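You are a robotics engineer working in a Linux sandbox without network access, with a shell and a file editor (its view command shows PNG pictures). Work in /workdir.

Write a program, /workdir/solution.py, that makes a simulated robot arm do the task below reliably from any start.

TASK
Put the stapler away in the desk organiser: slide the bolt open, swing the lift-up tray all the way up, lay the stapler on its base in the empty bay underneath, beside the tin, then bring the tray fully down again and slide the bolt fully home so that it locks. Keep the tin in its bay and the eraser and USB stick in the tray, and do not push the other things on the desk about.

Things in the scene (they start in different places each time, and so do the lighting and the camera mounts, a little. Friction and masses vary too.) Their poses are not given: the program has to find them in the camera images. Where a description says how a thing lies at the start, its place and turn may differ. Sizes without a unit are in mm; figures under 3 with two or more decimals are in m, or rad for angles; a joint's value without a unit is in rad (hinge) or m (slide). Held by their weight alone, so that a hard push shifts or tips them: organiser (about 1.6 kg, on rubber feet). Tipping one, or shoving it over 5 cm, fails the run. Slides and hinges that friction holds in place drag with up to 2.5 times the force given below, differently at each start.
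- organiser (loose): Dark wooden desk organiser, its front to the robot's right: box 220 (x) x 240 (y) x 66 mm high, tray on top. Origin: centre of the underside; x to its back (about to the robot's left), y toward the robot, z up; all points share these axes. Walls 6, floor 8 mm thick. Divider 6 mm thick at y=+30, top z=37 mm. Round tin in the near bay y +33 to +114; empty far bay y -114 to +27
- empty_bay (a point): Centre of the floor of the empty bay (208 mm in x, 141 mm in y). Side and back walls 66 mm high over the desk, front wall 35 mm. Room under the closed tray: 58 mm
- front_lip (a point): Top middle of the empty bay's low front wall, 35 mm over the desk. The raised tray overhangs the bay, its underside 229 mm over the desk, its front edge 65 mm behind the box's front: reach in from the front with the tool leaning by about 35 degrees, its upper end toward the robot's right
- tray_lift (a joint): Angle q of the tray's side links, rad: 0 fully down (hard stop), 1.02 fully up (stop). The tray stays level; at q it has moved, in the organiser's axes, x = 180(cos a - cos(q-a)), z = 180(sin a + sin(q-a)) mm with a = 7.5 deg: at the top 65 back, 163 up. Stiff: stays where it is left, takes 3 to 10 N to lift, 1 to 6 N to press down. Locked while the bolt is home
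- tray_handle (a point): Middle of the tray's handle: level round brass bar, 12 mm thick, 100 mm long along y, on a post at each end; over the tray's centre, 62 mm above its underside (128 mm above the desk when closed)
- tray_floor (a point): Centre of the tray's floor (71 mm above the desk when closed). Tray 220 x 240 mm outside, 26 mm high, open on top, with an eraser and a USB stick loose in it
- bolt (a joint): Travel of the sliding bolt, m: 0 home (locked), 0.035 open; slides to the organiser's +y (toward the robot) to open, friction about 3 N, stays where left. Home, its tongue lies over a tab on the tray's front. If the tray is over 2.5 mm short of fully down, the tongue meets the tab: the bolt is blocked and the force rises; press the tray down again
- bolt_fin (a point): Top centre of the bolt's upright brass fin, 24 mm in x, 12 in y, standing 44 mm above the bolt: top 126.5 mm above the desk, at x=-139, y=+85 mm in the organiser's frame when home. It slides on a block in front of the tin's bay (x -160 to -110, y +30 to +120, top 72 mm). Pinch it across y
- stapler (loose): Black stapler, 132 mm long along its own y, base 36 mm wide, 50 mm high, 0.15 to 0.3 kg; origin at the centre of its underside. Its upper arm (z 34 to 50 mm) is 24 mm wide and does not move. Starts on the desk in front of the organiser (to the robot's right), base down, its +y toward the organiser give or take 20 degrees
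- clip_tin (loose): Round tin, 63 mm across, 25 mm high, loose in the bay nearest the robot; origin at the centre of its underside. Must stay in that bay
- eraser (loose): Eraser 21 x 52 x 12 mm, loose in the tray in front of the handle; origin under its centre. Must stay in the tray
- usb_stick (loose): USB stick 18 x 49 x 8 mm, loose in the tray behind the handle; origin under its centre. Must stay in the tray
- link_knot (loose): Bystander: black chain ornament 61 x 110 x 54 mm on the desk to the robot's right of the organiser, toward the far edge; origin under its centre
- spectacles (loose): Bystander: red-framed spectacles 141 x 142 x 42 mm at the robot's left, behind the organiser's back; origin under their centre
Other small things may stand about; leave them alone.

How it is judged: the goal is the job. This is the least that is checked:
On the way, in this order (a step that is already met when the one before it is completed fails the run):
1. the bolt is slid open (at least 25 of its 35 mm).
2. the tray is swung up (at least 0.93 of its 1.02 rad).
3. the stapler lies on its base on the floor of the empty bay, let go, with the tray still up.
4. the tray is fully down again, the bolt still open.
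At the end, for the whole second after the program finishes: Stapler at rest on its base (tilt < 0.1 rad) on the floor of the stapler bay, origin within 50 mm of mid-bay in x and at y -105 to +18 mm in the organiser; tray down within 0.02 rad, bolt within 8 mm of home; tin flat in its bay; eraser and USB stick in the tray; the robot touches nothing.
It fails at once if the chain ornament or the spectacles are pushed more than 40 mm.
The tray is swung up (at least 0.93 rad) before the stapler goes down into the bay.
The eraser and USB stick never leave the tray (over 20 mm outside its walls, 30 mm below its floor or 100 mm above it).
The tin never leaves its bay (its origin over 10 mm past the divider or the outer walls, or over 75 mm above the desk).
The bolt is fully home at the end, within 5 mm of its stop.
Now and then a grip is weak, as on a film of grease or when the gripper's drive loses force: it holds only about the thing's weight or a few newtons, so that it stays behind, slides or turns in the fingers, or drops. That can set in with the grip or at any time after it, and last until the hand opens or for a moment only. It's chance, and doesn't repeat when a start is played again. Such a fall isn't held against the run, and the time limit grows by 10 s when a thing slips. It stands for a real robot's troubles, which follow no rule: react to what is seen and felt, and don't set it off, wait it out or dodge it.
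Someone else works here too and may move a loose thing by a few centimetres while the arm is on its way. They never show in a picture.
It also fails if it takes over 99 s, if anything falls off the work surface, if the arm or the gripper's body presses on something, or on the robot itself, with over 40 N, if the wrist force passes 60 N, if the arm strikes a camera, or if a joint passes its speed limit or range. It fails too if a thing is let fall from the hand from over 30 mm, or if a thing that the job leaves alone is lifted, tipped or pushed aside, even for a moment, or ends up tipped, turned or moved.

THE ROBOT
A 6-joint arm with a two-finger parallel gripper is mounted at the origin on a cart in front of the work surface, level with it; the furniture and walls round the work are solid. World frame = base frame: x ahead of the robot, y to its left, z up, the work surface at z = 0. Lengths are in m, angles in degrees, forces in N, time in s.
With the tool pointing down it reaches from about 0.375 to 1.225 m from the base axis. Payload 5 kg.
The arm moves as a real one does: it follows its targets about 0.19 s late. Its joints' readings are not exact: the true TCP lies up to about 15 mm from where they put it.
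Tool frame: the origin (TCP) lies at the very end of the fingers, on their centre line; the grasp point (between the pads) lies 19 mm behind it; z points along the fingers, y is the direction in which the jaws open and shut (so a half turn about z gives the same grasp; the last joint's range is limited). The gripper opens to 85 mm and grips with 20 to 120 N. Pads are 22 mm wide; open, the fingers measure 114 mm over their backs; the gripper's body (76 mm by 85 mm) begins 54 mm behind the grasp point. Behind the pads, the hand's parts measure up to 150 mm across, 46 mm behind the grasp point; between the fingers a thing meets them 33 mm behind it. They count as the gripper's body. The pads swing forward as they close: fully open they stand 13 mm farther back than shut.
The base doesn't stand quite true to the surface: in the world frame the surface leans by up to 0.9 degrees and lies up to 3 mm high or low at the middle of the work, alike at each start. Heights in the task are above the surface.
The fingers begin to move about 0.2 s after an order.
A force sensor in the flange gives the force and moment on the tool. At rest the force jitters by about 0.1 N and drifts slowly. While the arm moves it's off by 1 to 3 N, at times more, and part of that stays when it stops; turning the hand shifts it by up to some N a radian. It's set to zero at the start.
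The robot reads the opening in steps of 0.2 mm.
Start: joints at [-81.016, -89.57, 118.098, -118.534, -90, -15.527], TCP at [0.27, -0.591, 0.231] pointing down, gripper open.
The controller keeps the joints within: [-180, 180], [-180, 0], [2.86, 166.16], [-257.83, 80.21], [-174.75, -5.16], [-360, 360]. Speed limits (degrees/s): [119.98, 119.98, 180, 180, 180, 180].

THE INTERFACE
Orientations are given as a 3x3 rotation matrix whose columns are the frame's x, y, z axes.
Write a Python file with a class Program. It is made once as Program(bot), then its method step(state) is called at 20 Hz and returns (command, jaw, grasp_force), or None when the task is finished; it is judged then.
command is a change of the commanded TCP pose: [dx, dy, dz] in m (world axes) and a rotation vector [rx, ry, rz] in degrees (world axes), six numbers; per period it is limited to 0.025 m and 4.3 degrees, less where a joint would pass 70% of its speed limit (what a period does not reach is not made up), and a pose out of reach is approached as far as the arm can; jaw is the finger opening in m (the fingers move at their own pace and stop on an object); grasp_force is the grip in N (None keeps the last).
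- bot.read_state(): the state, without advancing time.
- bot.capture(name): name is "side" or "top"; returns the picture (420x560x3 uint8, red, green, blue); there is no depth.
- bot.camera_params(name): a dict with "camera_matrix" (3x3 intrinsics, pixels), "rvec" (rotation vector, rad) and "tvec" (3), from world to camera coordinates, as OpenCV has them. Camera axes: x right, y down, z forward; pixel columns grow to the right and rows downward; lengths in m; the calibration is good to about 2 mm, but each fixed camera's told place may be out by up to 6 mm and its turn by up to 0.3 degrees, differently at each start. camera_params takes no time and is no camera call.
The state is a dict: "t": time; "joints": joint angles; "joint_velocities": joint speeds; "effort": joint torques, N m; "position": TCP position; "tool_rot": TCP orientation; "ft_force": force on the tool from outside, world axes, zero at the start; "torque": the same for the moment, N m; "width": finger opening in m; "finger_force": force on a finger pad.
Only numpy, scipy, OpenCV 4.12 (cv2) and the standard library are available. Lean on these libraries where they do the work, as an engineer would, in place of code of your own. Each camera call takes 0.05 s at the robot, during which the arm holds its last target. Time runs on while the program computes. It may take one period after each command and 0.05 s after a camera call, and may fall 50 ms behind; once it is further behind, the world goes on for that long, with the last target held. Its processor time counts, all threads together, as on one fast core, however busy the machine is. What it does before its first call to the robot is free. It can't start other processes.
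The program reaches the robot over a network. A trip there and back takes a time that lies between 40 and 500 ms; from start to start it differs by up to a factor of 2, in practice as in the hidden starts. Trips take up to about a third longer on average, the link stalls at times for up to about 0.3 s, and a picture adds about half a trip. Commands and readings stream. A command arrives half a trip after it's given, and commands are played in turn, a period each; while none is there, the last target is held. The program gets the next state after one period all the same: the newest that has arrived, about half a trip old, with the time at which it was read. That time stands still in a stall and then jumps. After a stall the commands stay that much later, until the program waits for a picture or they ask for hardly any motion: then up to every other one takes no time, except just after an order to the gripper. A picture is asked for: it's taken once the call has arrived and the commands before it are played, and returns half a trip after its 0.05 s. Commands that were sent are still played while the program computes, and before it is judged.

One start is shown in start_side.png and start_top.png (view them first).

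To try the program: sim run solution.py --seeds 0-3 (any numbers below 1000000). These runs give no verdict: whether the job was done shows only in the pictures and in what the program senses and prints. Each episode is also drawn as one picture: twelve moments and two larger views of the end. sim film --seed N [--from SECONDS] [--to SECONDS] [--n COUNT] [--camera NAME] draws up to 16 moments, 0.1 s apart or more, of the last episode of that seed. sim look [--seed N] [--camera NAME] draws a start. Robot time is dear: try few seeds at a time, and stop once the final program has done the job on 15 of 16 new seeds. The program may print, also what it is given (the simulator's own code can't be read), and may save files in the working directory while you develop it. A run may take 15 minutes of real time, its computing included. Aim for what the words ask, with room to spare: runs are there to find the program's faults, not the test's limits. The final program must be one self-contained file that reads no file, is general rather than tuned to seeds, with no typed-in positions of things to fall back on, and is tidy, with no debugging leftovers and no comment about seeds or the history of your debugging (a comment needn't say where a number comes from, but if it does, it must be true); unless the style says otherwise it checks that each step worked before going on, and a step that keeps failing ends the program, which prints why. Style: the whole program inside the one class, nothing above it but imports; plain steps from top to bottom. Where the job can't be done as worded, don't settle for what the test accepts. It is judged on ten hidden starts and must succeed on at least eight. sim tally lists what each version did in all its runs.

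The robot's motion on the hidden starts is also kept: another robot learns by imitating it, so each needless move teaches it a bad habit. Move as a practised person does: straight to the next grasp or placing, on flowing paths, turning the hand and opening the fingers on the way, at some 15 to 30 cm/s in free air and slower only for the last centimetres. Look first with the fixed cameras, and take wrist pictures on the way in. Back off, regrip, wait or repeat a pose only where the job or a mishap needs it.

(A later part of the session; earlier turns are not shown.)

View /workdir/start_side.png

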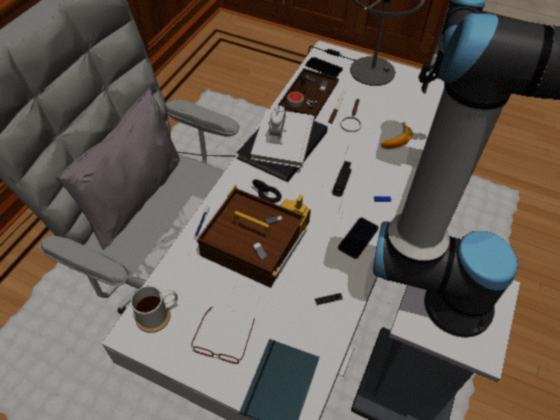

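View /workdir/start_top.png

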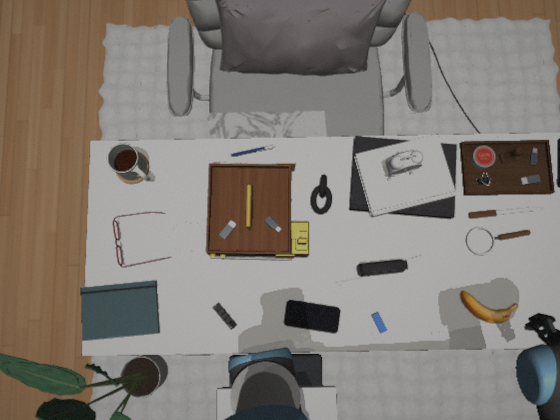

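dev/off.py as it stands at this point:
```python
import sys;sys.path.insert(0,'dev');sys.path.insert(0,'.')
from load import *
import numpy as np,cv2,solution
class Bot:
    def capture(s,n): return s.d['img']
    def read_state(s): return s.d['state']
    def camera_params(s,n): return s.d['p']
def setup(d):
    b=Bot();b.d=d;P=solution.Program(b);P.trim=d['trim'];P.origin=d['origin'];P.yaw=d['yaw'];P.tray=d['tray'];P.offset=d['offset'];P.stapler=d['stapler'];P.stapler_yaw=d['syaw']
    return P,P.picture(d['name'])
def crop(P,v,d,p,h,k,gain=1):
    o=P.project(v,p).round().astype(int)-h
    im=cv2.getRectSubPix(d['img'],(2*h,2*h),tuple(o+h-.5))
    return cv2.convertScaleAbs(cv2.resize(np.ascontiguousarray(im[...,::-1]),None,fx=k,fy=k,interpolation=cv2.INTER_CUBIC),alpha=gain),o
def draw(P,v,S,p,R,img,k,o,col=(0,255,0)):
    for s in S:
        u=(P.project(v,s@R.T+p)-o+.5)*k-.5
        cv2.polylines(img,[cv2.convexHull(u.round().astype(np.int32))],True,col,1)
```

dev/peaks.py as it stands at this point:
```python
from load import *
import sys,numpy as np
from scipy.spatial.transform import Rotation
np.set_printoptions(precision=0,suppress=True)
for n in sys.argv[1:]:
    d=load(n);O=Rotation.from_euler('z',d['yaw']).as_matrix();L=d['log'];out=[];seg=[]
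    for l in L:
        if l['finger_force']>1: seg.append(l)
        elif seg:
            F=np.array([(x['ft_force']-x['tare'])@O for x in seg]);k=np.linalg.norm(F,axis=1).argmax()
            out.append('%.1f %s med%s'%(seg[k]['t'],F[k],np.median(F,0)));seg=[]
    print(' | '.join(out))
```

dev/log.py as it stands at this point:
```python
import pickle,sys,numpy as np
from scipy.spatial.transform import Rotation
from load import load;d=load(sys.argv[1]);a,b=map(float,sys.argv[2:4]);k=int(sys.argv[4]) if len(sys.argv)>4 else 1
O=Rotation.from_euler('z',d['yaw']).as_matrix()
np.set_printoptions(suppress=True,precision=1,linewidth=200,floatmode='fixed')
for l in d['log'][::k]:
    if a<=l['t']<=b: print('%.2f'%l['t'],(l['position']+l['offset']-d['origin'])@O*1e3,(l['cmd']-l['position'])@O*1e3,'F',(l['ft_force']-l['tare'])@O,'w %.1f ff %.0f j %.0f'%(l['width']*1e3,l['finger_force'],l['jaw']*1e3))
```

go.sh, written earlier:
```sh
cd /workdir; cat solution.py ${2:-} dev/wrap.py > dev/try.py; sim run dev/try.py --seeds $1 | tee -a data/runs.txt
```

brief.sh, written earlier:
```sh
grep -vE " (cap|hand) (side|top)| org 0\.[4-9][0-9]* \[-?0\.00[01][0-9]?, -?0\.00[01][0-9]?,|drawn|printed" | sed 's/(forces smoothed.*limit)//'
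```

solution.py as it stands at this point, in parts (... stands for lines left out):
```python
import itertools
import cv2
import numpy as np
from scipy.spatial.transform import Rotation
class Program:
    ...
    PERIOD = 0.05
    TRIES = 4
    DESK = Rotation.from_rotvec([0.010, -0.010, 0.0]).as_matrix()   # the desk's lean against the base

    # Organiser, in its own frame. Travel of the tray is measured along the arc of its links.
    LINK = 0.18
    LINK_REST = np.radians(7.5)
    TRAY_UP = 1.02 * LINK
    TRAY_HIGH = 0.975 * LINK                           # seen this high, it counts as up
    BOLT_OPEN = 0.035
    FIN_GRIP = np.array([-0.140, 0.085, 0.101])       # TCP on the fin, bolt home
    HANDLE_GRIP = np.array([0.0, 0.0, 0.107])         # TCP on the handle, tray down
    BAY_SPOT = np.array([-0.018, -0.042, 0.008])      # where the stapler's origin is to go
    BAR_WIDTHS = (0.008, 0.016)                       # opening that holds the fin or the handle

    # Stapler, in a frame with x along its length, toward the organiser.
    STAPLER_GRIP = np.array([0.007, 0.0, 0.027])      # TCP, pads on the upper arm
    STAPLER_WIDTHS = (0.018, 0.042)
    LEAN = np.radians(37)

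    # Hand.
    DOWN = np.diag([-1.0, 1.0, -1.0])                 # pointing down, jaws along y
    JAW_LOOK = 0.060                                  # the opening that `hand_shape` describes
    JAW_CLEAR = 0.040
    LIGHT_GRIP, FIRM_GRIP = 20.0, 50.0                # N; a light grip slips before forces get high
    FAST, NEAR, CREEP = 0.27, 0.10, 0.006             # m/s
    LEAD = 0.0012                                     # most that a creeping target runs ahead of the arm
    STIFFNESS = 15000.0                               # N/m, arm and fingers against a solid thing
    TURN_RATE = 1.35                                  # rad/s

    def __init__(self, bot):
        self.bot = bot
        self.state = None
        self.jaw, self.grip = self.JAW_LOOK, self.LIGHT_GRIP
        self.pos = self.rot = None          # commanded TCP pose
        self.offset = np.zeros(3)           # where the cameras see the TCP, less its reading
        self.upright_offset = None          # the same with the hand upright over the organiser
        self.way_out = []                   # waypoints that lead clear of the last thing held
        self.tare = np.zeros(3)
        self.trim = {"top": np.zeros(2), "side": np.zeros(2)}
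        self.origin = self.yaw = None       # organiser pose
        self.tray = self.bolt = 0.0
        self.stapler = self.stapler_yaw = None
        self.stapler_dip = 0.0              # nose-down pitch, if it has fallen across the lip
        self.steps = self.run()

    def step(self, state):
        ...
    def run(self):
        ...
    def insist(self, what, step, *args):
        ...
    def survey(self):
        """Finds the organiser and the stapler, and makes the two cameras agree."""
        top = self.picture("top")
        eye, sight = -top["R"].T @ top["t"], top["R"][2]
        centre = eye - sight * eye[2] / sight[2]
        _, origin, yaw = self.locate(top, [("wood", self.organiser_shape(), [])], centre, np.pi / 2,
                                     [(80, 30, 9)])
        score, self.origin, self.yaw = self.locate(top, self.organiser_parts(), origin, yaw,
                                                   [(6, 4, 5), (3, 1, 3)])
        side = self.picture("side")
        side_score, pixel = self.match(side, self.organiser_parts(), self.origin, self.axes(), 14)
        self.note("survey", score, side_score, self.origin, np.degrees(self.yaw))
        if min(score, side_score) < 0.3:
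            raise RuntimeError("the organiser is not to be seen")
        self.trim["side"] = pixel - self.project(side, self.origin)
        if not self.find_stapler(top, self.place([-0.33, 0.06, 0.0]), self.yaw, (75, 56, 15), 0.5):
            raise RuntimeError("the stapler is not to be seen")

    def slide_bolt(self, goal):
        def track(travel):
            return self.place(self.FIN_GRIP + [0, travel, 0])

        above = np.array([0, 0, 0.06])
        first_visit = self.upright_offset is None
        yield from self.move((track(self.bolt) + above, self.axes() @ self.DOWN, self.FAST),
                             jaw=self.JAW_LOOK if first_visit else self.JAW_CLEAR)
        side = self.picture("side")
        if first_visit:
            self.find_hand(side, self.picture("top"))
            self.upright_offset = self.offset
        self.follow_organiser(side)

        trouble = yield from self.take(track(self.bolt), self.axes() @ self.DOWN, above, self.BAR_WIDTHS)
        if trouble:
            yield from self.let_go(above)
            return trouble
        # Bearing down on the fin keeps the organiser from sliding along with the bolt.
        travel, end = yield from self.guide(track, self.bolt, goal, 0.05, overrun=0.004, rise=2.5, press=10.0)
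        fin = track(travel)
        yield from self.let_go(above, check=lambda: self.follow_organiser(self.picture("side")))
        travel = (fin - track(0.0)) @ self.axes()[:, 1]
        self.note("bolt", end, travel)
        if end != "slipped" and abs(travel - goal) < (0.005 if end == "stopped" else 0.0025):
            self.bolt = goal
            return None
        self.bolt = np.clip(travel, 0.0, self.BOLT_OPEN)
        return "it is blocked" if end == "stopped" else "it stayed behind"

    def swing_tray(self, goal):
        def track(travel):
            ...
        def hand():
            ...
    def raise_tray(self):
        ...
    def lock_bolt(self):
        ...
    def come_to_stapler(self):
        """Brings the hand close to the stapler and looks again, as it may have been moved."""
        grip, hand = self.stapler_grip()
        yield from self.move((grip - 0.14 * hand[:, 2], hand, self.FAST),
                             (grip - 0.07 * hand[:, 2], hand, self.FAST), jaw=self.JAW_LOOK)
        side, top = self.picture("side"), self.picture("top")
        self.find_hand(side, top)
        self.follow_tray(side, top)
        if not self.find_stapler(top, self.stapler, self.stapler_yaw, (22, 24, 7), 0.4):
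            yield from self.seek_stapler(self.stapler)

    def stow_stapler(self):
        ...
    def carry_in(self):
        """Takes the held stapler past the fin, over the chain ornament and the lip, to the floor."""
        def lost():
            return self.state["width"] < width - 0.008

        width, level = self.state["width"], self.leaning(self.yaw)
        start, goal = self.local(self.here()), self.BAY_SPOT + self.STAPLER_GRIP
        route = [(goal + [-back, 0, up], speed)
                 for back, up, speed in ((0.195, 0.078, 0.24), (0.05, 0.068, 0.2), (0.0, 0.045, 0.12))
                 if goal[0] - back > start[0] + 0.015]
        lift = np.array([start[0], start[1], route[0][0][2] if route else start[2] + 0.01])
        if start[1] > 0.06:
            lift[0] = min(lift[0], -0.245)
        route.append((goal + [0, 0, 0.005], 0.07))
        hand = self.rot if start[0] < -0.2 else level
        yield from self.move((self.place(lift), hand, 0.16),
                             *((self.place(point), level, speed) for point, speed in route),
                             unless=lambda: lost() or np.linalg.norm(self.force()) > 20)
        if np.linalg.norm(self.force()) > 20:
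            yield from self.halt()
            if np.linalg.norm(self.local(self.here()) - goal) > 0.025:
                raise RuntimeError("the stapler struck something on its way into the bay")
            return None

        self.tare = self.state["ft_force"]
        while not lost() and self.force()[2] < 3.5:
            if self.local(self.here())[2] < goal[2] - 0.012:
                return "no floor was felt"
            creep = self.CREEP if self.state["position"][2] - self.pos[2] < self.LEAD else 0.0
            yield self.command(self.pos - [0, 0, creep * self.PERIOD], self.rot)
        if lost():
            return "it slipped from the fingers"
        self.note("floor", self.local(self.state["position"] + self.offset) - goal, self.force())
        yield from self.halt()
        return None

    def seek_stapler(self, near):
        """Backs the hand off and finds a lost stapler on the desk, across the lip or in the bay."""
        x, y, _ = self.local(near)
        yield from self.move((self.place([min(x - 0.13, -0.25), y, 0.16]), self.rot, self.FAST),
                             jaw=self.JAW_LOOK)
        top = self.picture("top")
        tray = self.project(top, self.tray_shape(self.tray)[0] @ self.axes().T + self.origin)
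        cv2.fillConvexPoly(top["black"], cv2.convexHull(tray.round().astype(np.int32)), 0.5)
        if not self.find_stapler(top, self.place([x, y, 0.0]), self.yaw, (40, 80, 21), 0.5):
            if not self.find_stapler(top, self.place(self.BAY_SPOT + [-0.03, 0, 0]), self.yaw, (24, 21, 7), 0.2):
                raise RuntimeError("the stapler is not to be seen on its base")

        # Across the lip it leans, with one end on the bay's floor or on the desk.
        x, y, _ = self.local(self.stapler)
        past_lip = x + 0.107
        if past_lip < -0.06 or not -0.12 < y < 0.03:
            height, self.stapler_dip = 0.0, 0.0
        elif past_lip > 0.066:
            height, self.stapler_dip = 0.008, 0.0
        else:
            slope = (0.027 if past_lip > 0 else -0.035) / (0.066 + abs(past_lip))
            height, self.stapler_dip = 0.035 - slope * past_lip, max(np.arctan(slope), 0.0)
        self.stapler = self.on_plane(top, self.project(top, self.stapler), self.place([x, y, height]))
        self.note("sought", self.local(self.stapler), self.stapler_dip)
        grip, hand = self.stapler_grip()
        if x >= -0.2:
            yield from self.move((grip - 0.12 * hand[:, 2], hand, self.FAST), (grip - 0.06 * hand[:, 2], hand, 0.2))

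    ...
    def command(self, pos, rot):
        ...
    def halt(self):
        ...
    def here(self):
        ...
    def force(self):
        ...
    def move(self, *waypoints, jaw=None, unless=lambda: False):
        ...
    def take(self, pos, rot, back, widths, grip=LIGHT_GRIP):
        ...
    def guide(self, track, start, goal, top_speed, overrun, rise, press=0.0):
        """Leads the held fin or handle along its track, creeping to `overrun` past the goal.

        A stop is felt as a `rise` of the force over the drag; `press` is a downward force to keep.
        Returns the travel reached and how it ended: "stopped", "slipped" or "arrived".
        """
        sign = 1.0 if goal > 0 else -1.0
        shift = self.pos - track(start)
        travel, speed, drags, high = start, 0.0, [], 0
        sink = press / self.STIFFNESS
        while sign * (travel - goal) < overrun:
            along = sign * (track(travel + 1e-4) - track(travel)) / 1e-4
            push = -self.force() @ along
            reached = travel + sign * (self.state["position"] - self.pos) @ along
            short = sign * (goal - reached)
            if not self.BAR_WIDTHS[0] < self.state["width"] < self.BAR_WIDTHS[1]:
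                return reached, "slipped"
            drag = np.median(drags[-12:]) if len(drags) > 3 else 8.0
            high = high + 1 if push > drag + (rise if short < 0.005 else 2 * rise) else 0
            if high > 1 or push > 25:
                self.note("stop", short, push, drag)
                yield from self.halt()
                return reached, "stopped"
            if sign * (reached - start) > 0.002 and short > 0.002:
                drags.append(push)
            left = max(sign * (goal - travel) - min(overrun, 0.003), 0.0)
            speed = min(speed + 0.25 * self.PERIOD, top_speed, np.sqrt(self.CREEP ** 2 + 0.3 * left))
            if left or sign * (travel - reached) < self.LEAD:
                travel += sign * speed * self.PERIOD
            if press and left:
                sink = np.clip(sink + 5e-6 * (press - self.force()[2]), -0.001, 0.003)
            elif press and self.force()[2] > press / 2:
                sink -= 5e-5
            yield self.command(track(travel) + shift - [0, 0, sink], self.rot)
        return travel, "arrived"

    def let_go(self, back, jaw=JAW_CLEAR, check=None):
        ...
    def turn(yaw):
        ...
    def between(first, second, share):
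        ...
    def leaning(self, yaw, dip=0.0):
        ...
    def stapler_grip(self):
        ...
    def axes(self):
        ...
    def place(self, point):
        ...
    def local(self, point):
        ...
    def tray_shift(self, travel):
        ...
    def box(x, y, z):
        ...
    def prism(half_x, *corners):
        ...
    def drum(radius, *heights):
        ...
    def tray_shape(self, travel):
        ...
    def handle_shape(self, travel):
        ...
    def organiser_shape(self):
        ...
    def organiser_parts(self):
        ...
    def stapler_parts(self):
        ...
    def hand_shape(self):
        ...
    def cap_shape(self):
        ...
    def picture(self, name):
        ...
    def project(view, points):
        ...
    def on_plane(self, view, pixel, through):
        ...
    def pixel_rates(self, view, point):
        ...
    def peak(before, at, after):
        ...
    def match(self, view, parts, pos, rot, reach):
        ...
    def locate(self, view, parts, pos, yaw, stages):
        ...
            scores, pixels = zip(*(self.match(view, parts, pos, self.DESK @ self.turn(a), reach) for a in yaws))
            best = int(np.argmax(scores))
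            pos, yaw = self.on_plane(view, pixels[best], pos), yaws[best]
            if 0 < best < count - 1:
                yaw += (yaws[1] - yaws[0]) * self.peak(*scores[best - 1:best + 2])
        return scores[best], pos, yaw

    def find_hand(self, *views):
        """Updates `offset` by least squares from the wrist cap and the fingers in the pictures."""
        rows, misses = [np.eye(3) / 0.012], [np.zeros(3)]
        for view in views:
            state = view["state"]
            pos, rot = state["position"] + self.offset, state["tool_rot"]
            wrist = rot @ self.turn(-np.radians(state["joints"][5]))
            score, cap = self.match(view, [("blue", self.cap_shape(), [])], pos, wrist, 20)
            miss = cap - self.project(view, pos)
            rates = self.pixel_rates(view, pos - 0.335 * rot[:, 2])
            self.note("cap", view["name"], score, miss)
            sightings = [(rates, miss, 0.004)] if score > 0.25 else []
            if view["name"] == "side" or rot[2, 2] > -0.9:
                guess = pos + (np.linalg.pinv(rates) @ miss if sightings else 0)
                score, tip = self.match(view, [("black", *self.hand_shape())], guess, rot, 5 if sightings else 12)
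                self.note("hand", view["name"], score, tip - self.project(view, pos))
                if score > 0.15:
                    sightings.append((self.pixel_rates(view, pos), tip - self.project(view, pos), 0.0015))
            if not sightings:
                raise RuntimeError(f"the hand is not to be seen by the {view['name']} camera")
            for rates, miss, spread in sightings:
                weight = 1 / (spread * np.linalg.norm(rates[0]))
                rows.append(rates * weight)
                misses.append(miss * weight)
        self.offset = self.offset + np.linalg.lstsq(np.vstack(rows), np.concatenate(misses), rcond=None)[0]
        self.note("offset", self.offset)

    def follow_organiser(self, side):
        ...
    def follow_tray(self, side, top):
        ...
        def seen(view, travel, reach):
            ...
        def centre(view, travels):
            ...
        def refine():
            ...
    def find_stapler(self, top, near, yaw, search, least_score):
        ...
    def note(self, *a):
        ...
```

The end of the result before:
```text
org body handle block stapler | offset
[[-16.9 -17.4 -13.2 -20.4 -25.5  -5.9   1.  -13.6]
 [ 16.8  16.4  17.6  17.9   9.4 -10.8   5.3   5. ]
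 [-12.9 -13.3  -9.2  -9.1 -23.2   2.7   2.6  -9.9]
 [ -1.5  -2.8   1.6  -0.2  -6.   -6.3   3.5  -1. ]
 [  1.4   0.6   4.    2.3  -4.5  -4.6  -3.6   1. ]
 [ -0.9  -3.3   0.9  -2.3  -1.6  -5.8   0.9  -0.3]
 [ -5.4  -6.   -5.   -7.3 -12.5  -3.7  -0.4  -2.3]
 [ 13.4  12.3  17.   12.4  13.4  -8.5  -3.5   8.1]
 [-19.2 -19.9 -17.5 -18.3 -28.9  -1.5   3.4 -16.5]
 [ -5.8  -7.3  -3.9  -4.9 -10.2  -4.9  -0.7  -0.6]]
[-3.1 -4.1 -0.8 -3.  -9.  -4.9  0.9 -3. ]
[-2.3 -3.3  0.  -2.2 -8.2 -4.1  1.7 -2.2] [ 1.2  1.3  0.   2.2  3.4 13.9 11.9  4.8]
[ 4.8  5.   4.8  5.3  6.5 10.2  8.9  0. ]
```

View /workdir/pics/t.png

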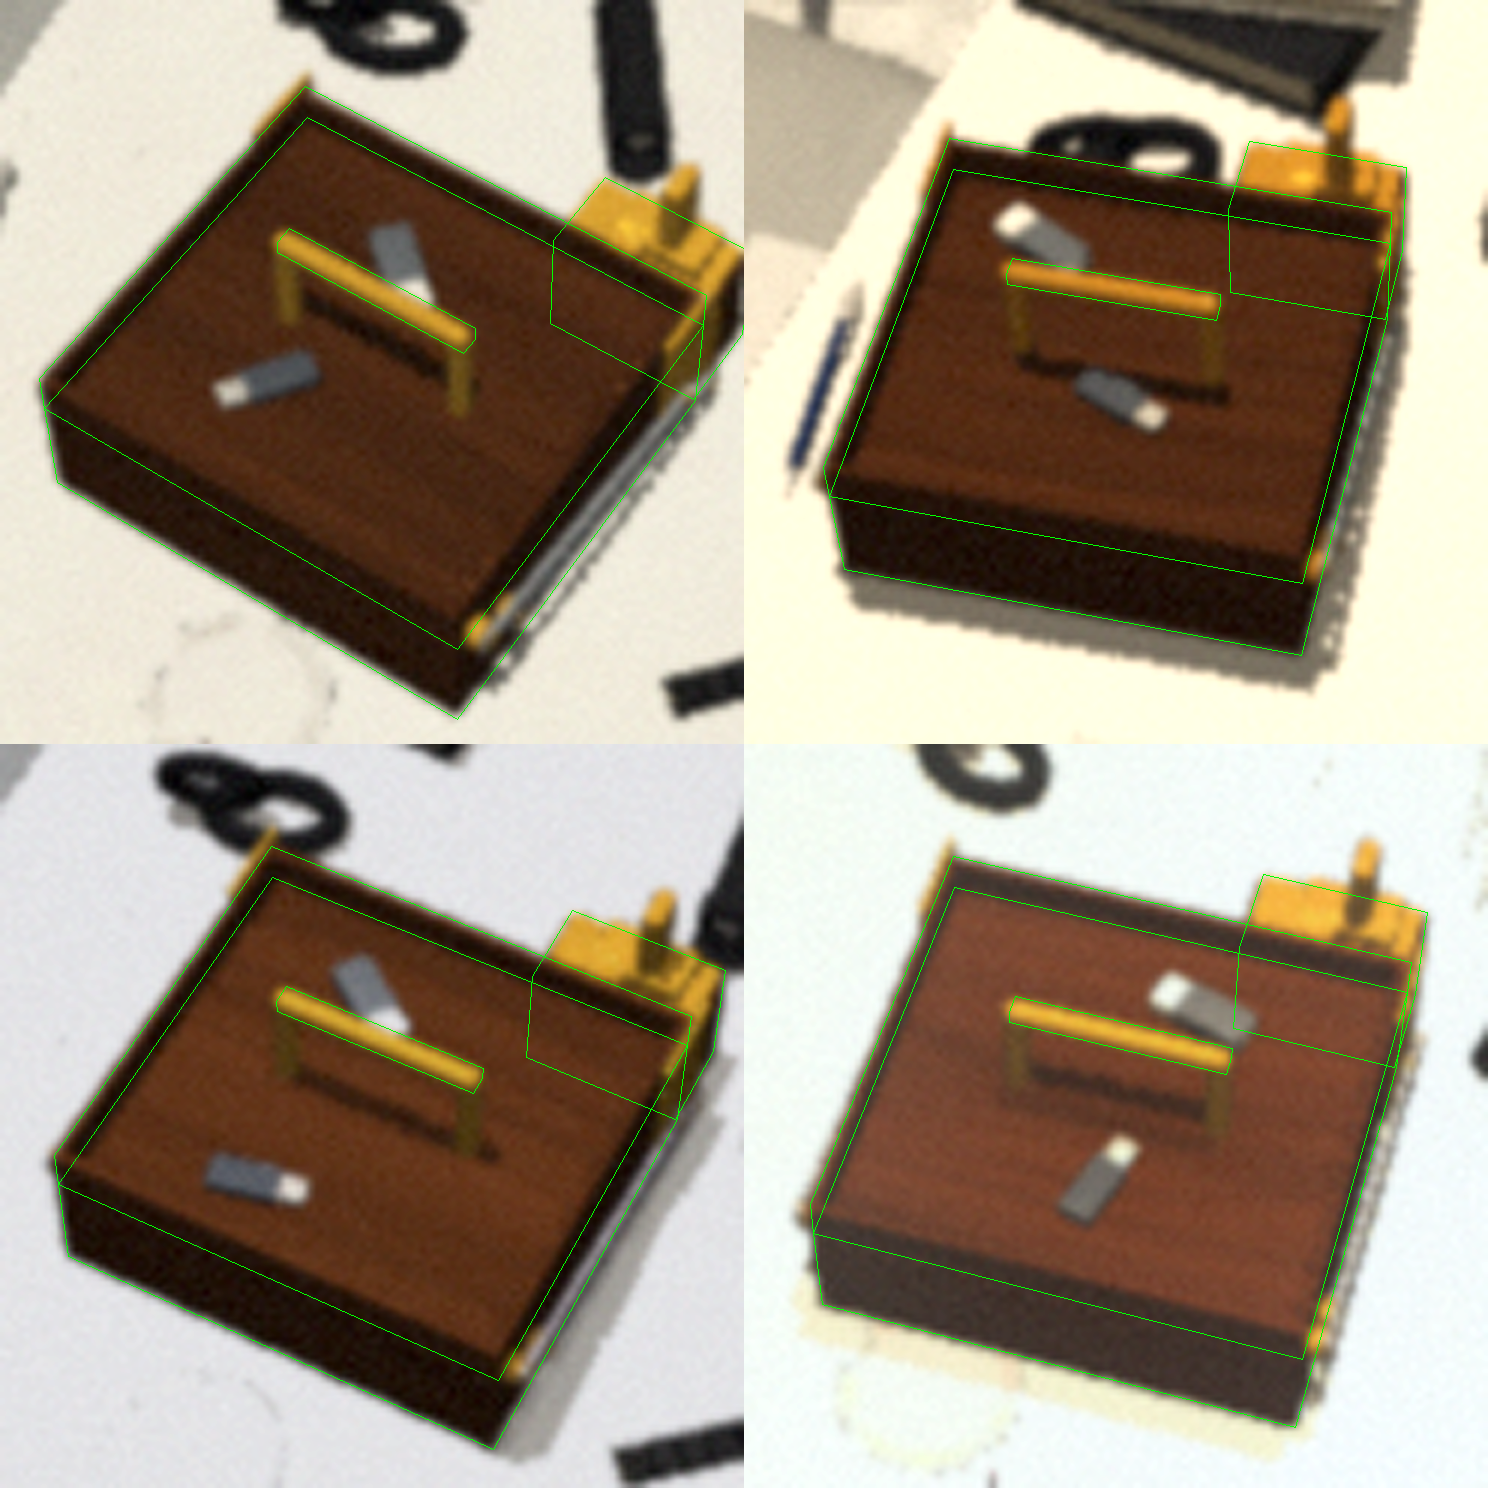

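```bash
cd /workdir; cat > dev/timing.py <<'E'
from off import *
np.set_printoptions(precision=1,suppress=True,linewidth=200)
for i in range(-6,0):
    D=load(str(i));sh=D['shots'];r=[]
    for k in (4,6):
        d=sh[k];P,v=setup(d);st=d['state'];o=sh[4]['offset']
        pos=st['position']+o
        s,u=P.match(v,[('black',*P.hand_shape())],pos,st['tool_rot'],6);r.append(u-P.project(v,pos))
    rest=sh[6]['state']['position'];dp=sh[4]['state']['position']-rest
    print('miss moving',r[0],'rest',r[1],'to go mm',dp*1e3,'in px',P.pixel_rates(v,pos)@dp,'| fin: ',(sh[2]['state']['position']-sh[3]['state']['position'])*1e3)
E
python3 dev/timing.py
```

```text
miss moving [-1.3  0.4] rest [-1.8  2.6] to go mm [ 0.1 -1.7  2.5] in px [ 0.2 -0.9] | fin:  [-1.4 -2.2  0.3]
miss moving [-1.4  1.1] rest [-1.3  2.4] to go mm [ 0.5 -1.3  2.2] in px [ 0.  -0.8] | fin:  [-0.8 -2.6  0.4]
miss moving [-2.2 -0.8] rest [-2.9  1.7] to go mm [ 0.5 -2.4  3.5] in px [ 0.3 -1.3] | fin:  [-1.1 -2.2  0.3]
miss moving [-2.8  1.3] rest [-2.9  2.8] to go mm [ 0.4 -1.3  2.1] in px [ 0.1 -0.7] | fin:  [-1.3 -3.6  0.5]
miss moving [-1.4  0.5] rest [-1.9  2.2] to go mm [-0.7 -1.5  2.4] in px [ 0.4 -0.8] | fin:  [-0.9 -3.   0.4]
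miss moving [-1.3  0.6] rest [-1.8  3.1] to go mm [ 0.1 -1.8  2.7] in px [ 0.3 -0.9] | fin:  [-1.1 -3.2  0.5]
```

```bash
cd /workdir; cat > dev/timing2.py <<'E'
from off import *
np.set_printoptions(precision=1,suppress=True,linewidth=200)
for i in range(-6,0):
    D=load(str(i));sh=D['shots']
    raw={a[0]:a[3] for t,a in D['notes'] if a[0] in('TOUCH handle','TOUCH desk')}
    P,s=setup(sh[2]);_,t=setup(sh[3]);st=dict(s['state']);st['position']=st['position']+1.5*(st['position']-t['state']['position']);s['state']=st
    P.find_hand(s,t);o1=P.offset*1e3
    e1=P.local(raw['TOUCH handle']/1e3+P.offset)[2]*1e3-134
    P.find_hand(setup(sh[6])[1],setup(sh[5])[1]);o2=P.offset*1e3
    e2=P.local(raw['TOUCH desk']/1e3+P.offset)[2]*1e3 if 'TOUCH desk' in raw else np.nan
    print(o1,'err %.1f'%e1,o2,'err %.1f'%e2)
E
python3 dev/timing2.py
```

```text
[-6.3  6.8 -9. ] err -0.3 [ -5.8  11.  -12.5] err -5.3
[ 2.4  2.  -5.4] err 2.8 [ 1.4  3.5 -9. ] err nan
[ 4.3  3.4 -6.7] err 1.8 [ 7.   6.1 -8.5] err 0.1
[-1.8  0.1 -1.1] err 4.0 [ 0.9  6.3 -2.1] err 6.9
[-2.8 -1.  -4.6] err 3.3 [-1.4  3.3 -4. ] err 3.9
[-3.3 -0.2 -3.3] err 3.6 [-1.9  1.9 -5.4] err 1.6
```

```bash
cd /workdir; python3 - <<'E'
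s=open('solution.py').read()
def sub(a,b,new):
    global s
    i=s.index(a);j=s.index(b,i);s=s[:i]+new+s[j:]
def rep(a,b):
    global s
    assert a in s,a
    s=s.replace(a,b)
rep("    LEAD = 0.0012                                     # most that a creeping target runs ahead of the arm\n",
"    LAG = 0.3                                         # s of travel that a creeping target may run ahead\n    DROOP = -0.008                                    # TCP height less its reading, measured by touch\n")
rep("self.offset = np.zeros(3)           # where the cameras see the TCP, less its reading","self.offset = np.array([0, 0, self.DROOP])   # where the cameras put the TCP, less its reading")
rep('''        side = self.picture("side")
        if first_visit:
            self.find_hand(side, self.picture("top"))
            self.upright_offset = self.offset
''','''        if first_visit:
            side, _ = yield from self.look_at_hand()
            self.upright_offset = self.offset
        else:
            side = self.picture("side")
''')
rep('''        side, top = self.picture("side"), self.picture("top")
        self.find_hand(side, top)
''','''        side, top = yield from self.look_at_hand()
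''')
sub('''    def find_hand''','''        for view in views''','''    def look_at_hand(self):
        """Takes both pictures once the arm has caught up, as they are older than its readings."""
        for _ in range(20):
            if np.linalg.norm(self.state["position"] - self.pos) < 0.003:
                break
            yield np.zeros(6)
        top, side = self.picture("top"), self.picture("side")
        self.find_hand(side, top)
        return side, top

    def find_hand(self, *views):
        """Updates `offset` by least squares from the wrist cap and the fingers in the pictures."""
        # The arm's error in height changes little from start to start, so it is held near DROOP.
        rows = [np.diag(1 / np.array([0.012, 0.012, 0.0015]))]
        misses = [rows[0] @ [0, 0, self.DROOP - self.offset[2]]]
''')
sub("        def lost():","    def seek_stapler",'''        def lost():
            return self.state["width"] < self.STAPLER_WIDTHS[0]

        def struck():
            return self.state["position"][2] > lift_off and np.linalg.norm(self.force()) > 20

        level, lift_off = self.leaning(self.yaw), self.pos[2] + 0.003
        start, goal = self.local(self.here()), self.BAY_SPOT + self.STAPLER_GRIP
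        route = [(goal + [-0.195, 0, 0.078], 0.24), (goal + [-0.05, 0, 0.068], 0.2), (goal + [0, 0, 0.045], 0.12)]
        if start[0] > -0.22 and -0.12 < start[1] < 0.03:    # it lies part of the way in already
            route = [(point, speed) for point, speed in route if point[0] > start[0] + 0.015]
            lift = [start[0], start[1], route[0][0][2] if route else goal[2] + 0.02], level
        else:
            lift = [min(start[0], -0.245), start[1], route[0][0][2]], self.rot
        route.append((goal + [0, 0, 0.016], 0.08))
        yield from self.move((self.place(lift[0]), lift[1], 0.16),
                             *((self.place(point), level, speed) for point, speed in route),
                             unless=lambda: lost() or struck())
        if struck():
            yield from self.halt()
            if np.linalg.norm(self.local(self.here()) - goal) > 0.03:
                raise RuntimeError("the stapler struck something on its way into the bay")
            return None

        self.tare = self.state["ft_force"]
        while not lost() and self.force()[2] < 4.5:
            height = self.local(self.here())[2] - goal[2]
            if height < -0.012:
                return "no floor was felt"
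            speed = max(self.CREEP, 1.5 * height)
            if self.state["position"][2] - self.pos[2] > self.LAG * speed:
                speed = 0.0
            yield self.command(self.pos - [0, 0, speed * self.PERIOD], self.rot)
        if lost():
            return "it slipped from the fingers"
        self.note("floor", self.local(self.state["position"] + self.offset) - goal, self.force())
        yield from self.halt()
        return None

''')
rep("< self.LEAD:\n                travel","< self.LAG * self.CREEP:\n                travel")
rep("min(overrun, 0.003)","min(overrun, 0.002)")
rep("STAPLER_WIDTHS = (0.018, 0.042)","STAPLER_WIDTHS = (0.016, 0.042)")
open('solution.py','w').write(s)
E
(bash dev/go.sh 1-1;  bash dev/go.sh 7-9) | bash dev/brief.sh; python3 dev/peaks.py -4 -3 -2 -1
```

```text
seed 1: ran (40.17 s, 0.05 s of it while the program computed)
  peaks : {'wrist_N': 24.05, 'joint_speed': 0.34}
    data/r_223196556.pkl
    0.35 survey 0.7001 0.5399 [0.6337, 0.0397, 0.0012] 99.7
    0.35 stapler 0.9182 [-0.222, 0.1831, 0.0] -6.1
    3.57 offset [-0.006, 0.0083, -0.0083]
    5.22 take 0.0115 25.0 [1.1, -0.8, 2.4]
    6.42 stop 0.003 8.4 3.4
    6.83 bolt stopped 0.0314
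    10.53 take 0.0104 48.6 [-0.2, 0.1, 1.0]
    16.24 offset [-0.0066, 0.0124, -0.0086]
    16.24 tray seen 100.3 [0.4013, 0.5332] [[-0.4, 0.1], [-0.0, -1.2]]
    16.24 stapler 0.8077 [-0.2249, 0.1822, 0.0] -6.0
    17.94 take 0.0237 23.5 [0.0, 1.1, 4.8]
    23.54 floor [-0.0001, 0.0002, -0.0003] [-2.5, 0.2, 10.9]
    28.25 take 0.011 22.8 [1.9, -0.9, -0.7]
    31.75 stop -0.0014 7.6 1.7
    35.86 take 0.0115 25.1 [2.1, -1.6, 1.8]
    37.66 stop -0.0009 13.7 3.8
    38.07 org 0.5227 [-0.0008, 0.002, 0.0] 0.0427
    38.07 bolt stopped -0.0029
    Done: the stapler is put away and the organiser is locked.
1 run
seed 7: ran (41.08 s, 0.07 s of it while the program computed)
  peaks : {'wrist_N': 24.87, 'joint_speed': 0.35}
    data/r_223323700.pkl
    0.33 survey 0.7687 0.6666 [0.5856, 0.1042, 0.0015] 84.3
    0.33 stapler 0.916 [-0.4536, 0.1202, -0.0] 21.4
    3.60 offset [0.0001, -0.0025, -0.0076]
    5.20 take 0.0115 23.9 [-0.0, 1.1, 2.1]
    6.40 stop 0.0031 8.1 3.2
    6.79 bolt stopped 0.0314
    10.43 take 0.0104 48.6 [-2.1, 0.0, 1.3]
    17.11 offset [0.002, 0.0035, -0.0071]
    17.11 org 0.6054 [0.0037, -0.0006, 0.0] -0.0156
    17.11 tray seen 100.9 [0.4902, 0.578] [[-0.2516, 0.054], [-0.1183, -0.319]]
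    17.11 stapler 0.8034 [-0.4583, 0.1193, -0.0] 21.4
    18.82 take 0.0237 24.5 [0.0, 0.0, 2.5]
    24.93 floor [-0.0002, 0.0001, -0.0022] [-0.9, -1.6, 5.8]
    29.57 take 0.011 22.6 [-8.7, 2.0, 4.5]
    32.92 stop -0.0009 6.9 1.2
    35.35 org 0.6439 [0.003, 0.0007, 0.0] 0.0138
    36.95 take 0.0117 24.2 [1.1, -0.8, 2.5]
    38.60 stop -0.0006 10.0 3.5
    38.98 org 0.6662 [-0.0013, 0.0024, 0.0] -0.2669
    38.98 bolt stopped -0.003
    Done: the stapler is put away and the organiser is locked.
seed 8: ran (44.89 s, 0.1 s of it while the program computed)
  peaks : {'wrist_N': 31.87, 'joint_speed': 0.35}; upsets: ['stapler was moved 16 mm at 15.0 s']
    data/r_223323955.pkl
    0.26 survey 0.7565 0.7667 [0.5204, 0.0979, 0.0004] 96.3
    0.26 stapler 0.7254 [-0.3979, 0.1777, -0.0] -28.2
    3.29 offset [-0.0021, -0.0023, -0.0079]
    4.89 take 0.0115 24.7 [-0.0382, -0.744, 0.4911]
    6.29 stop 0.0021 8.7 5.9
    6.63 org 0.723 [-0.0, 0.0005, -0.0] 0.088
    6.63 bolt stopped 0.0324
    10.18 take 0.0104 48.6 [-0.9, 1.9, 1.5]
    16.12 offset [-0.0014, 0.0023, -0.0081]
    16.12 org 0.5648 [0.0021, -0.0007, -0.0] 0.3773
    16.12 tray seen 101.4 [0.4807, 0.5966] [[0.0307, -0.0384], [0.0145, -0.368]]
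    16.12 stapler 0.7397 [-0.3882, 0.1681, -0.0] -28.2
    17.87 take 0.0237 23.5 [0.6, 1.4, 4.8]
    20.11 stapler 0.7523 [-0.3922, 0.1728, 0.0] -28.5
    20.11 sought [-0.3922, 0.1728, -0.0] 0.0
    21.54 offset [-0.0012, 0.0019, -0.0075]
    21.54 org 0.5774 [-0.0, 0.0002, -0.0] 0.3422
    21.54 tray seen 101.4 [0.481, 0.5944] [[-0.0207, -0.0114], [-0.0072, -0.4667]]
    21.54 stapler 0.7569 [-0.3923, 0.1728, 0.0] -28.4
    Trouble trying to lay the stapler in the bay: it slipped from the fingers.
    23.24 take 0.0237 23.8 [0.7, 1.1, 5.1]
    29.19 floor [-0.0001, 0.0001, -0.0026] [-4.1, -1.2, 14.7]
    33.80 take 0.011 22.5 [-8.4, 1.3, 3.4]
    36.85 stop -0.0002 7.3 1.6
    40.78 take 0.0115 25.0 [0.8, 0.1, 1.9]
    42.44 stop -0.0007 12.6 6.0
    42.83 bolt stopped -0.0025
    Done: the stapler is put away and the organiser is locked.
seed 9: ran (39.4 s, 0.07 s of it while the program computed)
  peaks : {'wrist_N': 18.44, 'joint_speed': 0.34}; upsets: ['stapler was moved 22 mm at 2.0 s']
    data/r_223323592.pkl
    0.26 survey 0.7633 0.6713 [0.6209, 0.0781, 0.001] 95.9
    0.26 stapler 0.8573 [-0.3496, 0.2376, 0.0] 2.9
    3.34 offset [0.0049, 0.0029, -0.008]
    4.94 take 0.0117 23.9 [-0.0, 2.6, 2.9]
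    6.09 stop 0.003 8.3 3.5
    6.43 bolt stopped 0.0315
    10.03 take 0.0104 48.6 [-2.5, 0.5, 0.7]
    15.85 offset [0.0068, 0.0066, -0.0083]
    15.85 org 0.6013 [0.0016, 0.0, 0.0] 0.4022
    15.85 tray seen 100.9 [0.4763, 0.5912] [[-0.1, 0.2], [-0.0, -1.4]]
    15.85 stapler 0.7492 [-0.3602, 0.2564, -0.0] 3.2
    17.62 take 0.0237 24.0 [0.5, 0.6, 3.2]
    23.62 floor [-0.0002, 0.0002, -0.0012] [0.2, -0.5, 4.8]
    26.66 org 0.5297 [-0.0001, -0.0, 0.0] 0.2341
    28.20 take 0.011 22.6 [-0.8897, 0.1881, 0.9633]
    31.41 stop -0.001 8.3 1.8
    33.75 org 0.654 [-0.0, 0.0, 0.0] 0.4853
    35.35 take 0.0115 24.7 [1.8, -0.1, 2.5]
    37.00 stop -0.0008 12.6 4.3
    37.34 org 0.6604 [-0.0009, 0.0023, 0.0] 0.2458
    37.34 bolt stopped -0.003
    Done: the stapler is put away and the organiser is locked.
3 run
6.4 [ 4. -9.  4.] med[ 3. -3.  7.] | 10.4 [-16.   1.  -1.] med[-2.  3. -7.] | 23.7 [ 2.  7. 27.] med[ 0. -0. -2.] | 29.7 [-13.  -1.   3.] med[-8. -2.  1.] | 37.7 [-1. 15. 12.] med[ 2.  4. 11.]
6.1 [ 3. -8.  3.] med[ 2. -4.  5.] | 10.7 [-5. -1. -9.] med[-3.  2. -7.] | 23.7 [-1.  3. 15.] med[ 0. -0. -1.] | 29.5 [-11.  -0.   5.] med[-6. -3.  3.] | 37.0 [-1. 16. 14.] med[ 2.  5. 12.]
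6.3 [ 3. -9.  3.] med[ 2. -3.  4.] | 11.8 [ 0. -1. -9.] med[-2.  2. -6.] | 25.1 [-2.  6. 20.] med[-0.  0. -1.] | 30.3 [-12.   7.  14.] med[-5. -6.  3.] | 38.7 [-7. 17. 19.] med[-2.  4. 13.]
5.8 [ 3. -7.  7.] med[ 2. -6.  5.] | 10.1 [-16.   2.  -1.] med[-2.  3. -7.] | 17.8 [ 2.  4. 16.] med[-0. -0. -1.] | 29.3 [-0. 10. 35.] med[-1. -0. -2.] | 34.7 [-12.   7.  11.] med[-6. -3.  4.] | 42.5 [-3. 16. 14.] med[ 1.  6. 12.]
```

```bash
cd /workdir; python3 dev/log.py data/r_223323955.pkl 17.7 19 1 | cut -c1-110; cat > dev/bias2.py <<'E'
from off import *
import glob
np.set_printoptions(precision=1,suppress=True,linewidth=200)
seen={}
for f in sorted(glob.glob('data/r_*')):
    D=load(f)
    if len(D['shots'])>=4: seen[tuple(D['shots'][0]['p']['tvec'].round(4))]=D
V=[]
for D in seen.values():
    sh=D['shots'];P,t=setup(sh[0]);_,s=setup(sh[1]);P.origin=sh[2]['origin'];P.yaw=sh[2]['yaw'];P.tray=0;V.append((P,t,s,sh[2]['stapler'],sh[2]['syaw']))
for yb,yt,yk in((119,119,118),(123,119,118),(126,119,118),(129,119,118),(126,122,120),(123,122,120),(123,123,123)):
    R=[]
    for P,t,s,q,a in V:
        parts=[('dark',[P.box((-109,109),(-119,yt),(66,91)),P.box((-109,109),(-119,yb),(1,66)),P.box((-158,-109),(32,yk),(1,71))],[]),P.organiser_parts()[1]]
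        r=[];O=P.axes()
        for v in(t,s):
            sc,u=P.match(v,parts,P.origin,O,12);o=P.on_plane(v,u,P.origin)
            h=P.on_plane(v,P.match(v,parts[1:],o,O,4)[1],o)
            z=P.on_plane(v,P.match(v,P.stapler_parts(),q,P.turn(a),12)[1],q)
            r.append((sc,o,h,z))
        R.append(np.r_[r[0][0]*100,r[1][0]*100,((r[0][1]-P.origin)@O)[:2]*1e3,((r[0][2]-r[0][1])@O)[:2]*1e3,((r[1][2]-r[1][1])@O)[:2]*1e3,((r[1][3]-r[0][3]-r[1][1]+r[0][1])@O)[:2]*1e3])
    print(yb,yt,yk,np.mean(R,0),np.std(R,0)[4:])
E
python3 dev/bias2.py
```

```text
17.72 [-380.4  164.8   21.9] [ 0.1 -0.1 -0.1] F [ 0.1 -0.1 -0.2] w 38.0 ff 0 j 0
17.77 [-380.3  164.7   21.9] [ 0.0 -0.0 -0.1] F [ 0.3 -0.1 -0.2] w 30.6 ff 0 j 0
17.82 [-380.4  164.7   21.9] [ 0.1  0.0 -0.1] F [ 2.2  4.0 16.1] w 23.7 ff 25 j 0
17.87 [-380.4  164.7   21.9] [0.1 0.0 0.0] F [0.5 1.4 4.8] w 23.7 ff 23 j 0
17.92 [-380.4  164.7   21.9] [0.1 0.0 0.7] F [-0.1  1.0  5.2] w 23.7 ff 24 j 0
17.97 [-380.4  164.7   21.9] [0.1 0.1 2.5] F [0.3 1.2 5.5] w 23.7 ff 24 j 0
18.02 [-380.5  164.7   21.9] [0.1 0.1 5.7] F [-0.5 -0.5  2.1] w 23.7 ff 23 j 0
18.07 [-380.4  164.7   22.0] [ 0.0  0.2 10.4] F [-0.5 -0.7 -0.7] w 23.7 ff 23 j 0
18.12 [-380.3  164.7   22.3] [-0.1  0.2 16.4] F [-0.6 -0.2 -2.1] w 23.7 ff 23 j 0
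18.17 [-380.2  164.8   23.0] [-0.3  0.2 22.9] F [ 0.1 -0.4 -2.0] w 23.7 ff 22 j 0
18.22 [-380.2  164.8   24.7] [-0.4  0.2 29.1] F [-0.5 -1.0 -2.8] w 23.7 ff 21 j 0
18.27 [-380.2  164.9   27.4] [-0.5  0.3 34.4] F [-0.1 -1.0 -3.2] w 23.7 ff 20 j 0
18.32 [-380.2  164.9   31.4] [-0.6  0.3 38.4] F [-0.4  0.0 -2.8] w 23.5 ff 20 j 0
18.37 [-380.3  165.0   36.5] [-0.5  0.3 41.3] F [ 0.2 -0.3 -1.8] w 23.5 ff 20 j 0
18.42 [-380.4  165.0   42.6] [-0.2  0.0 42.8] F [-0.3 -0.3 -1.9] w 23.0 ff 20 j 0
18.47 [-380.5  165.0   49.5] [ 0.9 -1.0 43.1] F [-0.4  0.9  8.6] w 20.9 ff 14 j 0
18.52 [-380.8  165.1   56.8] [ 1.1 -1.1 35.7] F [0.0 0.0 0.0] w 12.9 ff 0 j 60
18.57 [-380.8  165.1   64.4] [ 1.2 -1.1 28.1] F [ 0.3 -1.4 -0.4] w 4.8 ff 0 j 60
18.62 [-380.8  165.0   72.0] [ 1.1 -1.0 20.5] F [ 0.0 -1.3  0.4] w 0.2 ff 0 j 60
18.67 [-380.7  164.7   79.1] [ 1.0 -0.7 13.5] F [ 0.5 -1.7  0.0] w 0.0 ff 0 j 60
18.72 [-380.6  164.4   84.3] [ 0.9 -0.4  8.3] F [ 0.1 -0.9  0.7] w 0.0 ff 0 j 60
18.77 [-380.3  164.2   87.6] [ 0.7 -0.2  4.9] F [-0.0 -0.8  0.2] w 0.0 ff 0 j 60
18.82 [-380.2  164.1   89.7] [ 0.5 -0.1  2.9] F [ 0.6 -0.9  0.3] w 4.8 ff 0 j 60
18.87 [-380.0  164.1   90.9] [ 0.3 -0.0  1.7] F [ 0.8 -0.2  0.1] w 12.0 ff 0 j 60
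18.92 [-379.8  164.0   91.6] [0.1 0.0 1.1] F [ 0.6 -0.5 -0.2] w 19.6 ff 0 j 60
18.97 [-379.8  164.0   92.0] [-0.5  0.3  1.4] F [ 0.5 -0.8 -0.0] w 27.1 ff 0 j 60
119 119 118 [74.1 67.   0.4 -0.2  0.8 -0.8 -0.3 -1.2  2.5 -1.2] [0.7 2.  0.8 1.6 3.2 1.2]
123 119 118 [69.5 66.4  0.4 -1.1  0.9  0.6 -0.5 -1.3  2.4 -2. ] [0.6 2.2 0.7 1.7 3.2 1.3]
126 119 118 [66.9 66.6  0.4 -0.7  0.9 -0.4 -0.6 -1.3  2.5 -1.5] [0.7 2.1 0.7 1.7 3.2 1.1]
129 119 118 [65.8 65.3  0.4 -0.6  0.8  0.3 -0.5 -1.2  2.5 -1.1] [0.7 2.2 0.7 1.6 3.1 1.2]
126 122 120 [67.4 65.7  0.4 -1.   0.9  0.6 -0.6 -1.3  2.4 -1.6] [0.6 2.  0.6 1.7 3.2 1.1]
123 122 120 [70.3 65.6  0.4 -1.4  0.9  0.8 -0.5 -1.1  2.4 -2.2] [0.7 2.1 0.7 1.6 3.1 1.4]
123 123 123 [70.  64.   0.4 -1.8  0.9  1.1 -0.6 -1.1  2.3 -2.5] [0.6 2.  0.6 1.7 3.  1.5]
```

```bash
cd /workdir; python3 - <<'E'
s=open('solution.py').read()
s=s.replace("FIN_GRIP = np.array([-0.140, 0.085, 0.101])       # TCP on the fin, bolt home","FIN_GRIP = np.array([-0.140, 0.0825, 0.101])      # TCP on the fin, bolt home; y trimmed by touch")
s=s.replace("speed = max(self.CREEP, 1.5 * height)","speed = max(0.8 * self.CREEP, 1.5 * height)")
open('solution.py','w').write(s)
E
cat > dev/inj.py <<'E'

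B0=Program
class Program(B0):
    FAULTS=[]
    def step(s,st):
        r=super().step(st)
        if r is None or s.origin is None: return r
        if not hasattr(s,'n'): s.n=0;s.todo=list(s.FAULTS)
        p=s.local(st['position']+s.offset)
        if s.todo and s.n==0 and st['finger_force']>10 and s.todo[0][0](s,p,st['width']):
            _,s.j,s.n=s.todo.pop(0);print('%.2f INJECT'%st['t'],p.round(3))
        if s.n and s.jaw==0: s.n-=1;return r[0],s.j,r[2]
        s.n=0
        return r
E
mk(){ sed "s|FAULTS=\[\]|FAULTS=[$2]|" dev/inj.py > dev/i$1.py; cat solution.py dev/i$1.py dev/wrap.py > dev/t$1.py; }
mk a "(lambda s,p,w:w<.02 and p[2]>.16,.018,8),(lambda s,p,w:w>.02 and p[2]>.06,.027,7)"
mk b "(lambda s,p,w:w<.02 and p[1]>.088,.022,7),(lambda s,p,w:w>.02 and p[0]>-.125,.027,7)"
mk c "(lambda s,p,w:w<.02 and p[2]>.245,.0135,4),(lambda s,p,w:w>.02 and p[0]>-.045,.027,7),(lambda s,p,w:w<.02 and .12<p[2]<.2,.0135,6)"
for x in "a 2" "b 4" "c 6"; do set -- $x; sim run dev/t$1.py --seeds $2 | tee -a data/runs.txt | bash dev/brief.sh; done
```

```text
seed 2: ran (32.57 s, 0.05 s of it while the program computed)
  peaks : {'wrist_N': 35.42, 'joint_speed': 0.35}; upsets: ['stapler was moved 19 mm at 21.5 s']
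    data/r_223631810.pkl
    0.28 survey 0.6474 0.6832 [0.5815, 0.135, 0.0014] 81.1
    0.28 stapler 0.8846 [-0.4047, 0.0042, 0.0] -0.4363
    3.61 offset [0.0036, 0.0004, -0.0078]
    3.61 org 0.7037 [-0.0, -0.0005, -0.0] -0.0328
    5.21 take 0.0117 23.6 [-0.5, 1.7, 3.2]
    7.06 stop 0.0001 6.5 2.9
    7.42 bolt stopped 0.0346
    9.49 org 0.5324 [-0.0006, 0.0, -0.0] -0.1449
    11.04 take 0.0104 48.6 [-2.4, 0.6, 1.5]
    11.94 INJECT [0.002 0.    0.162]
    14.62 org 0.6824 [0.0036, 0.0013, -0.0] -0.0237
    14.62 tray seen 72.6 [0.5156, 0.5311] [[-0.4392, 0.1587], [0.3058, -0.2049]]
    Trouble trying to raise the tray: it slipped in the fingers.
    17.68 take 0.0104 48.9 [-3.6, -0.8, 1.1]
    22.65 offset [0.0038, 0.0039, -0.0077]
    22.65 org 0.7179 [0.0025, 0.0009, 0.0] 0.0109
    22.65 tray seen 101.4 [0.5276, 0.4992] [[-0.3009, 0.1901], [0.41, -0.4077]]
    22.65 stapler 0.8572 [-0.416, -0.0147, 0.0] -0.5906
    24.35 take 0.0237 24.1 [-0.3, 1.0, 4.1]
    25.05 INJECT [-0.409 -0.015  0.064]
    27.68 stapler 0.8873 [-0.391, -0.0443, 0.0] 8.7
    27.68 sought [-0.391, -0.0443, -0.0] 0.0
    29.05 offset [0.0035, 0.004, -0.008]
    29.05 tray seen 100.9 [0.531, 0.5329] [[-0.3148, 0.2875], [0.0162, -0.1983]]
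    29.05 stapler 0.8829 [-0.391, -0.0436, -0.0] 8.7
    Trouble trying to lay the stapler in the bay: it slipped from the fingers.
    30.75 take 0.0237 23.6 [-0.2, 13.9, -6.5]
    Stopped: the stapler struck something on its way into the bay.
1 run
seed 4: stopped at 23.67 s: the force at the wrist passed 60 N (23.67 s)
  peaks : {'wrist_N': 67.16, 'joint_speed': 0.34}
    data/r_223806342.pkl
    0.28 survey 0.7725 0.7388 [0.5567, -0.0059, -0.0004] 80.6
    0.28 stapler 0.8619 [-0.3151, -0.0143, 0.0] 16.3
    3.10 offset [-0.0056, 0.0036, -0.008]
    4.85 take 0.0117 24.1 [0.2, -0.8, 1.6]
    5.40 INJECT [-0.14   0.089  0.101]
    6.36 bolt slipped 0.0279
    Trouble trying to open the bolt: it stayed behind.
    8.87 take 0.0117 23.6 [-0.0, 4.2, 4.6]
    9.67 stop 0.0022 7.9 4.0
    10.03 bolt stopped 0.0322
    13.59 take 0.0104 48.6 [2.9, 0.7, 2.2]
    19.26 offset [-0.0081, 0.0077, -0.0082]
    19.26 tray seen 100.9 [0.4444, 0.5722] [[-0.0859, 0.0958], [0.2187, -0.774]]
    19.26 stapler 0.8425 [-0.3148, -0.0149, -0.0] 16.4
    20.91 take 0.0237 24.1 [-0.4, 0.3, 2.9]
    22.76 INJECT [-0.123 -0.042  0.107]
1 run
seed 6: ran (44.37 s)
  peaks : {'wrist_N': 52.91, 'joint_speed': 0.33}
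    data/r_223948243.pkl
    0.38 survey 0.7753 0.6734 [0.5439, 0.0624, 0.0005] 87.4
    0.38 stapler 0.8933 [-0.2738, 0.0915, -0.0] 5.7
    3.51 offset [-0.0017, -0.0016, -0.0078]
    3.51 org 0.6769 [-0.0001, 0.0, -0.0] 0.0352
    5.16 take 0.0117 23.7 [-0.9, 5.0, 4.7]
    7.36 stop -0.001 7.7 5.0
    7.78 org 0.6631 [0.0, 0.0004, 0.0] -0.2065
    7.78 bolt stopped 0.0356
    11.49 take 0.0104 48.6 [-2.0, 0.3, 1.9]
    13.14 INJECT [0.044 0.001 0.249]
    16.98 offset [-0.0016, 0.0014, -0.0081]
    16.98 tray seen 100.9 [0.5284, 0.5916] [[-0.2677, 0.12], [-0.0002, -0.304]]
    16.98 stapler 0.8871 [-0.2759, 0.091, -0.0] 5.7
    18.73 take 0.0237 24.2 [-0.3, 1.0, 5.2]
    21.38 INJECT [-0.04  -0.042  0.093]
    22.18 floor [-0.0, -0.0002, 0.0169] [-5.5, -0.8, 16.3]
    27.08 take 0.011 22.4 [-8.6, 1.4, 2.7]
    28.23 INJECT [ 0.012 -0.001  0.199]
    31.26 tray seen 17.2 [0.4363, 0.6441] [[-0.0101, 0.0037], [-0.2239, -0.2001]]
    Trouble trying to lower the tray: it slipped in the fingers.
    34.27 take 0.011 22.8 [-3.1, 0.9, 0.8]
    36.17 stop -0.0014 6.3 0.4043
    40.24 take 0.0117 24.0 [-0.2, 4.7, 4.6]
    41.83 stop 0.0001 12.6 5.1
    42.26 org 0.6676 [-0.0001, 0.0, 0.0] 0.0027
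    42.26 bolt stopped 0.0001
    Done: the stapler is put away and the organiser is locked.
1 run
```

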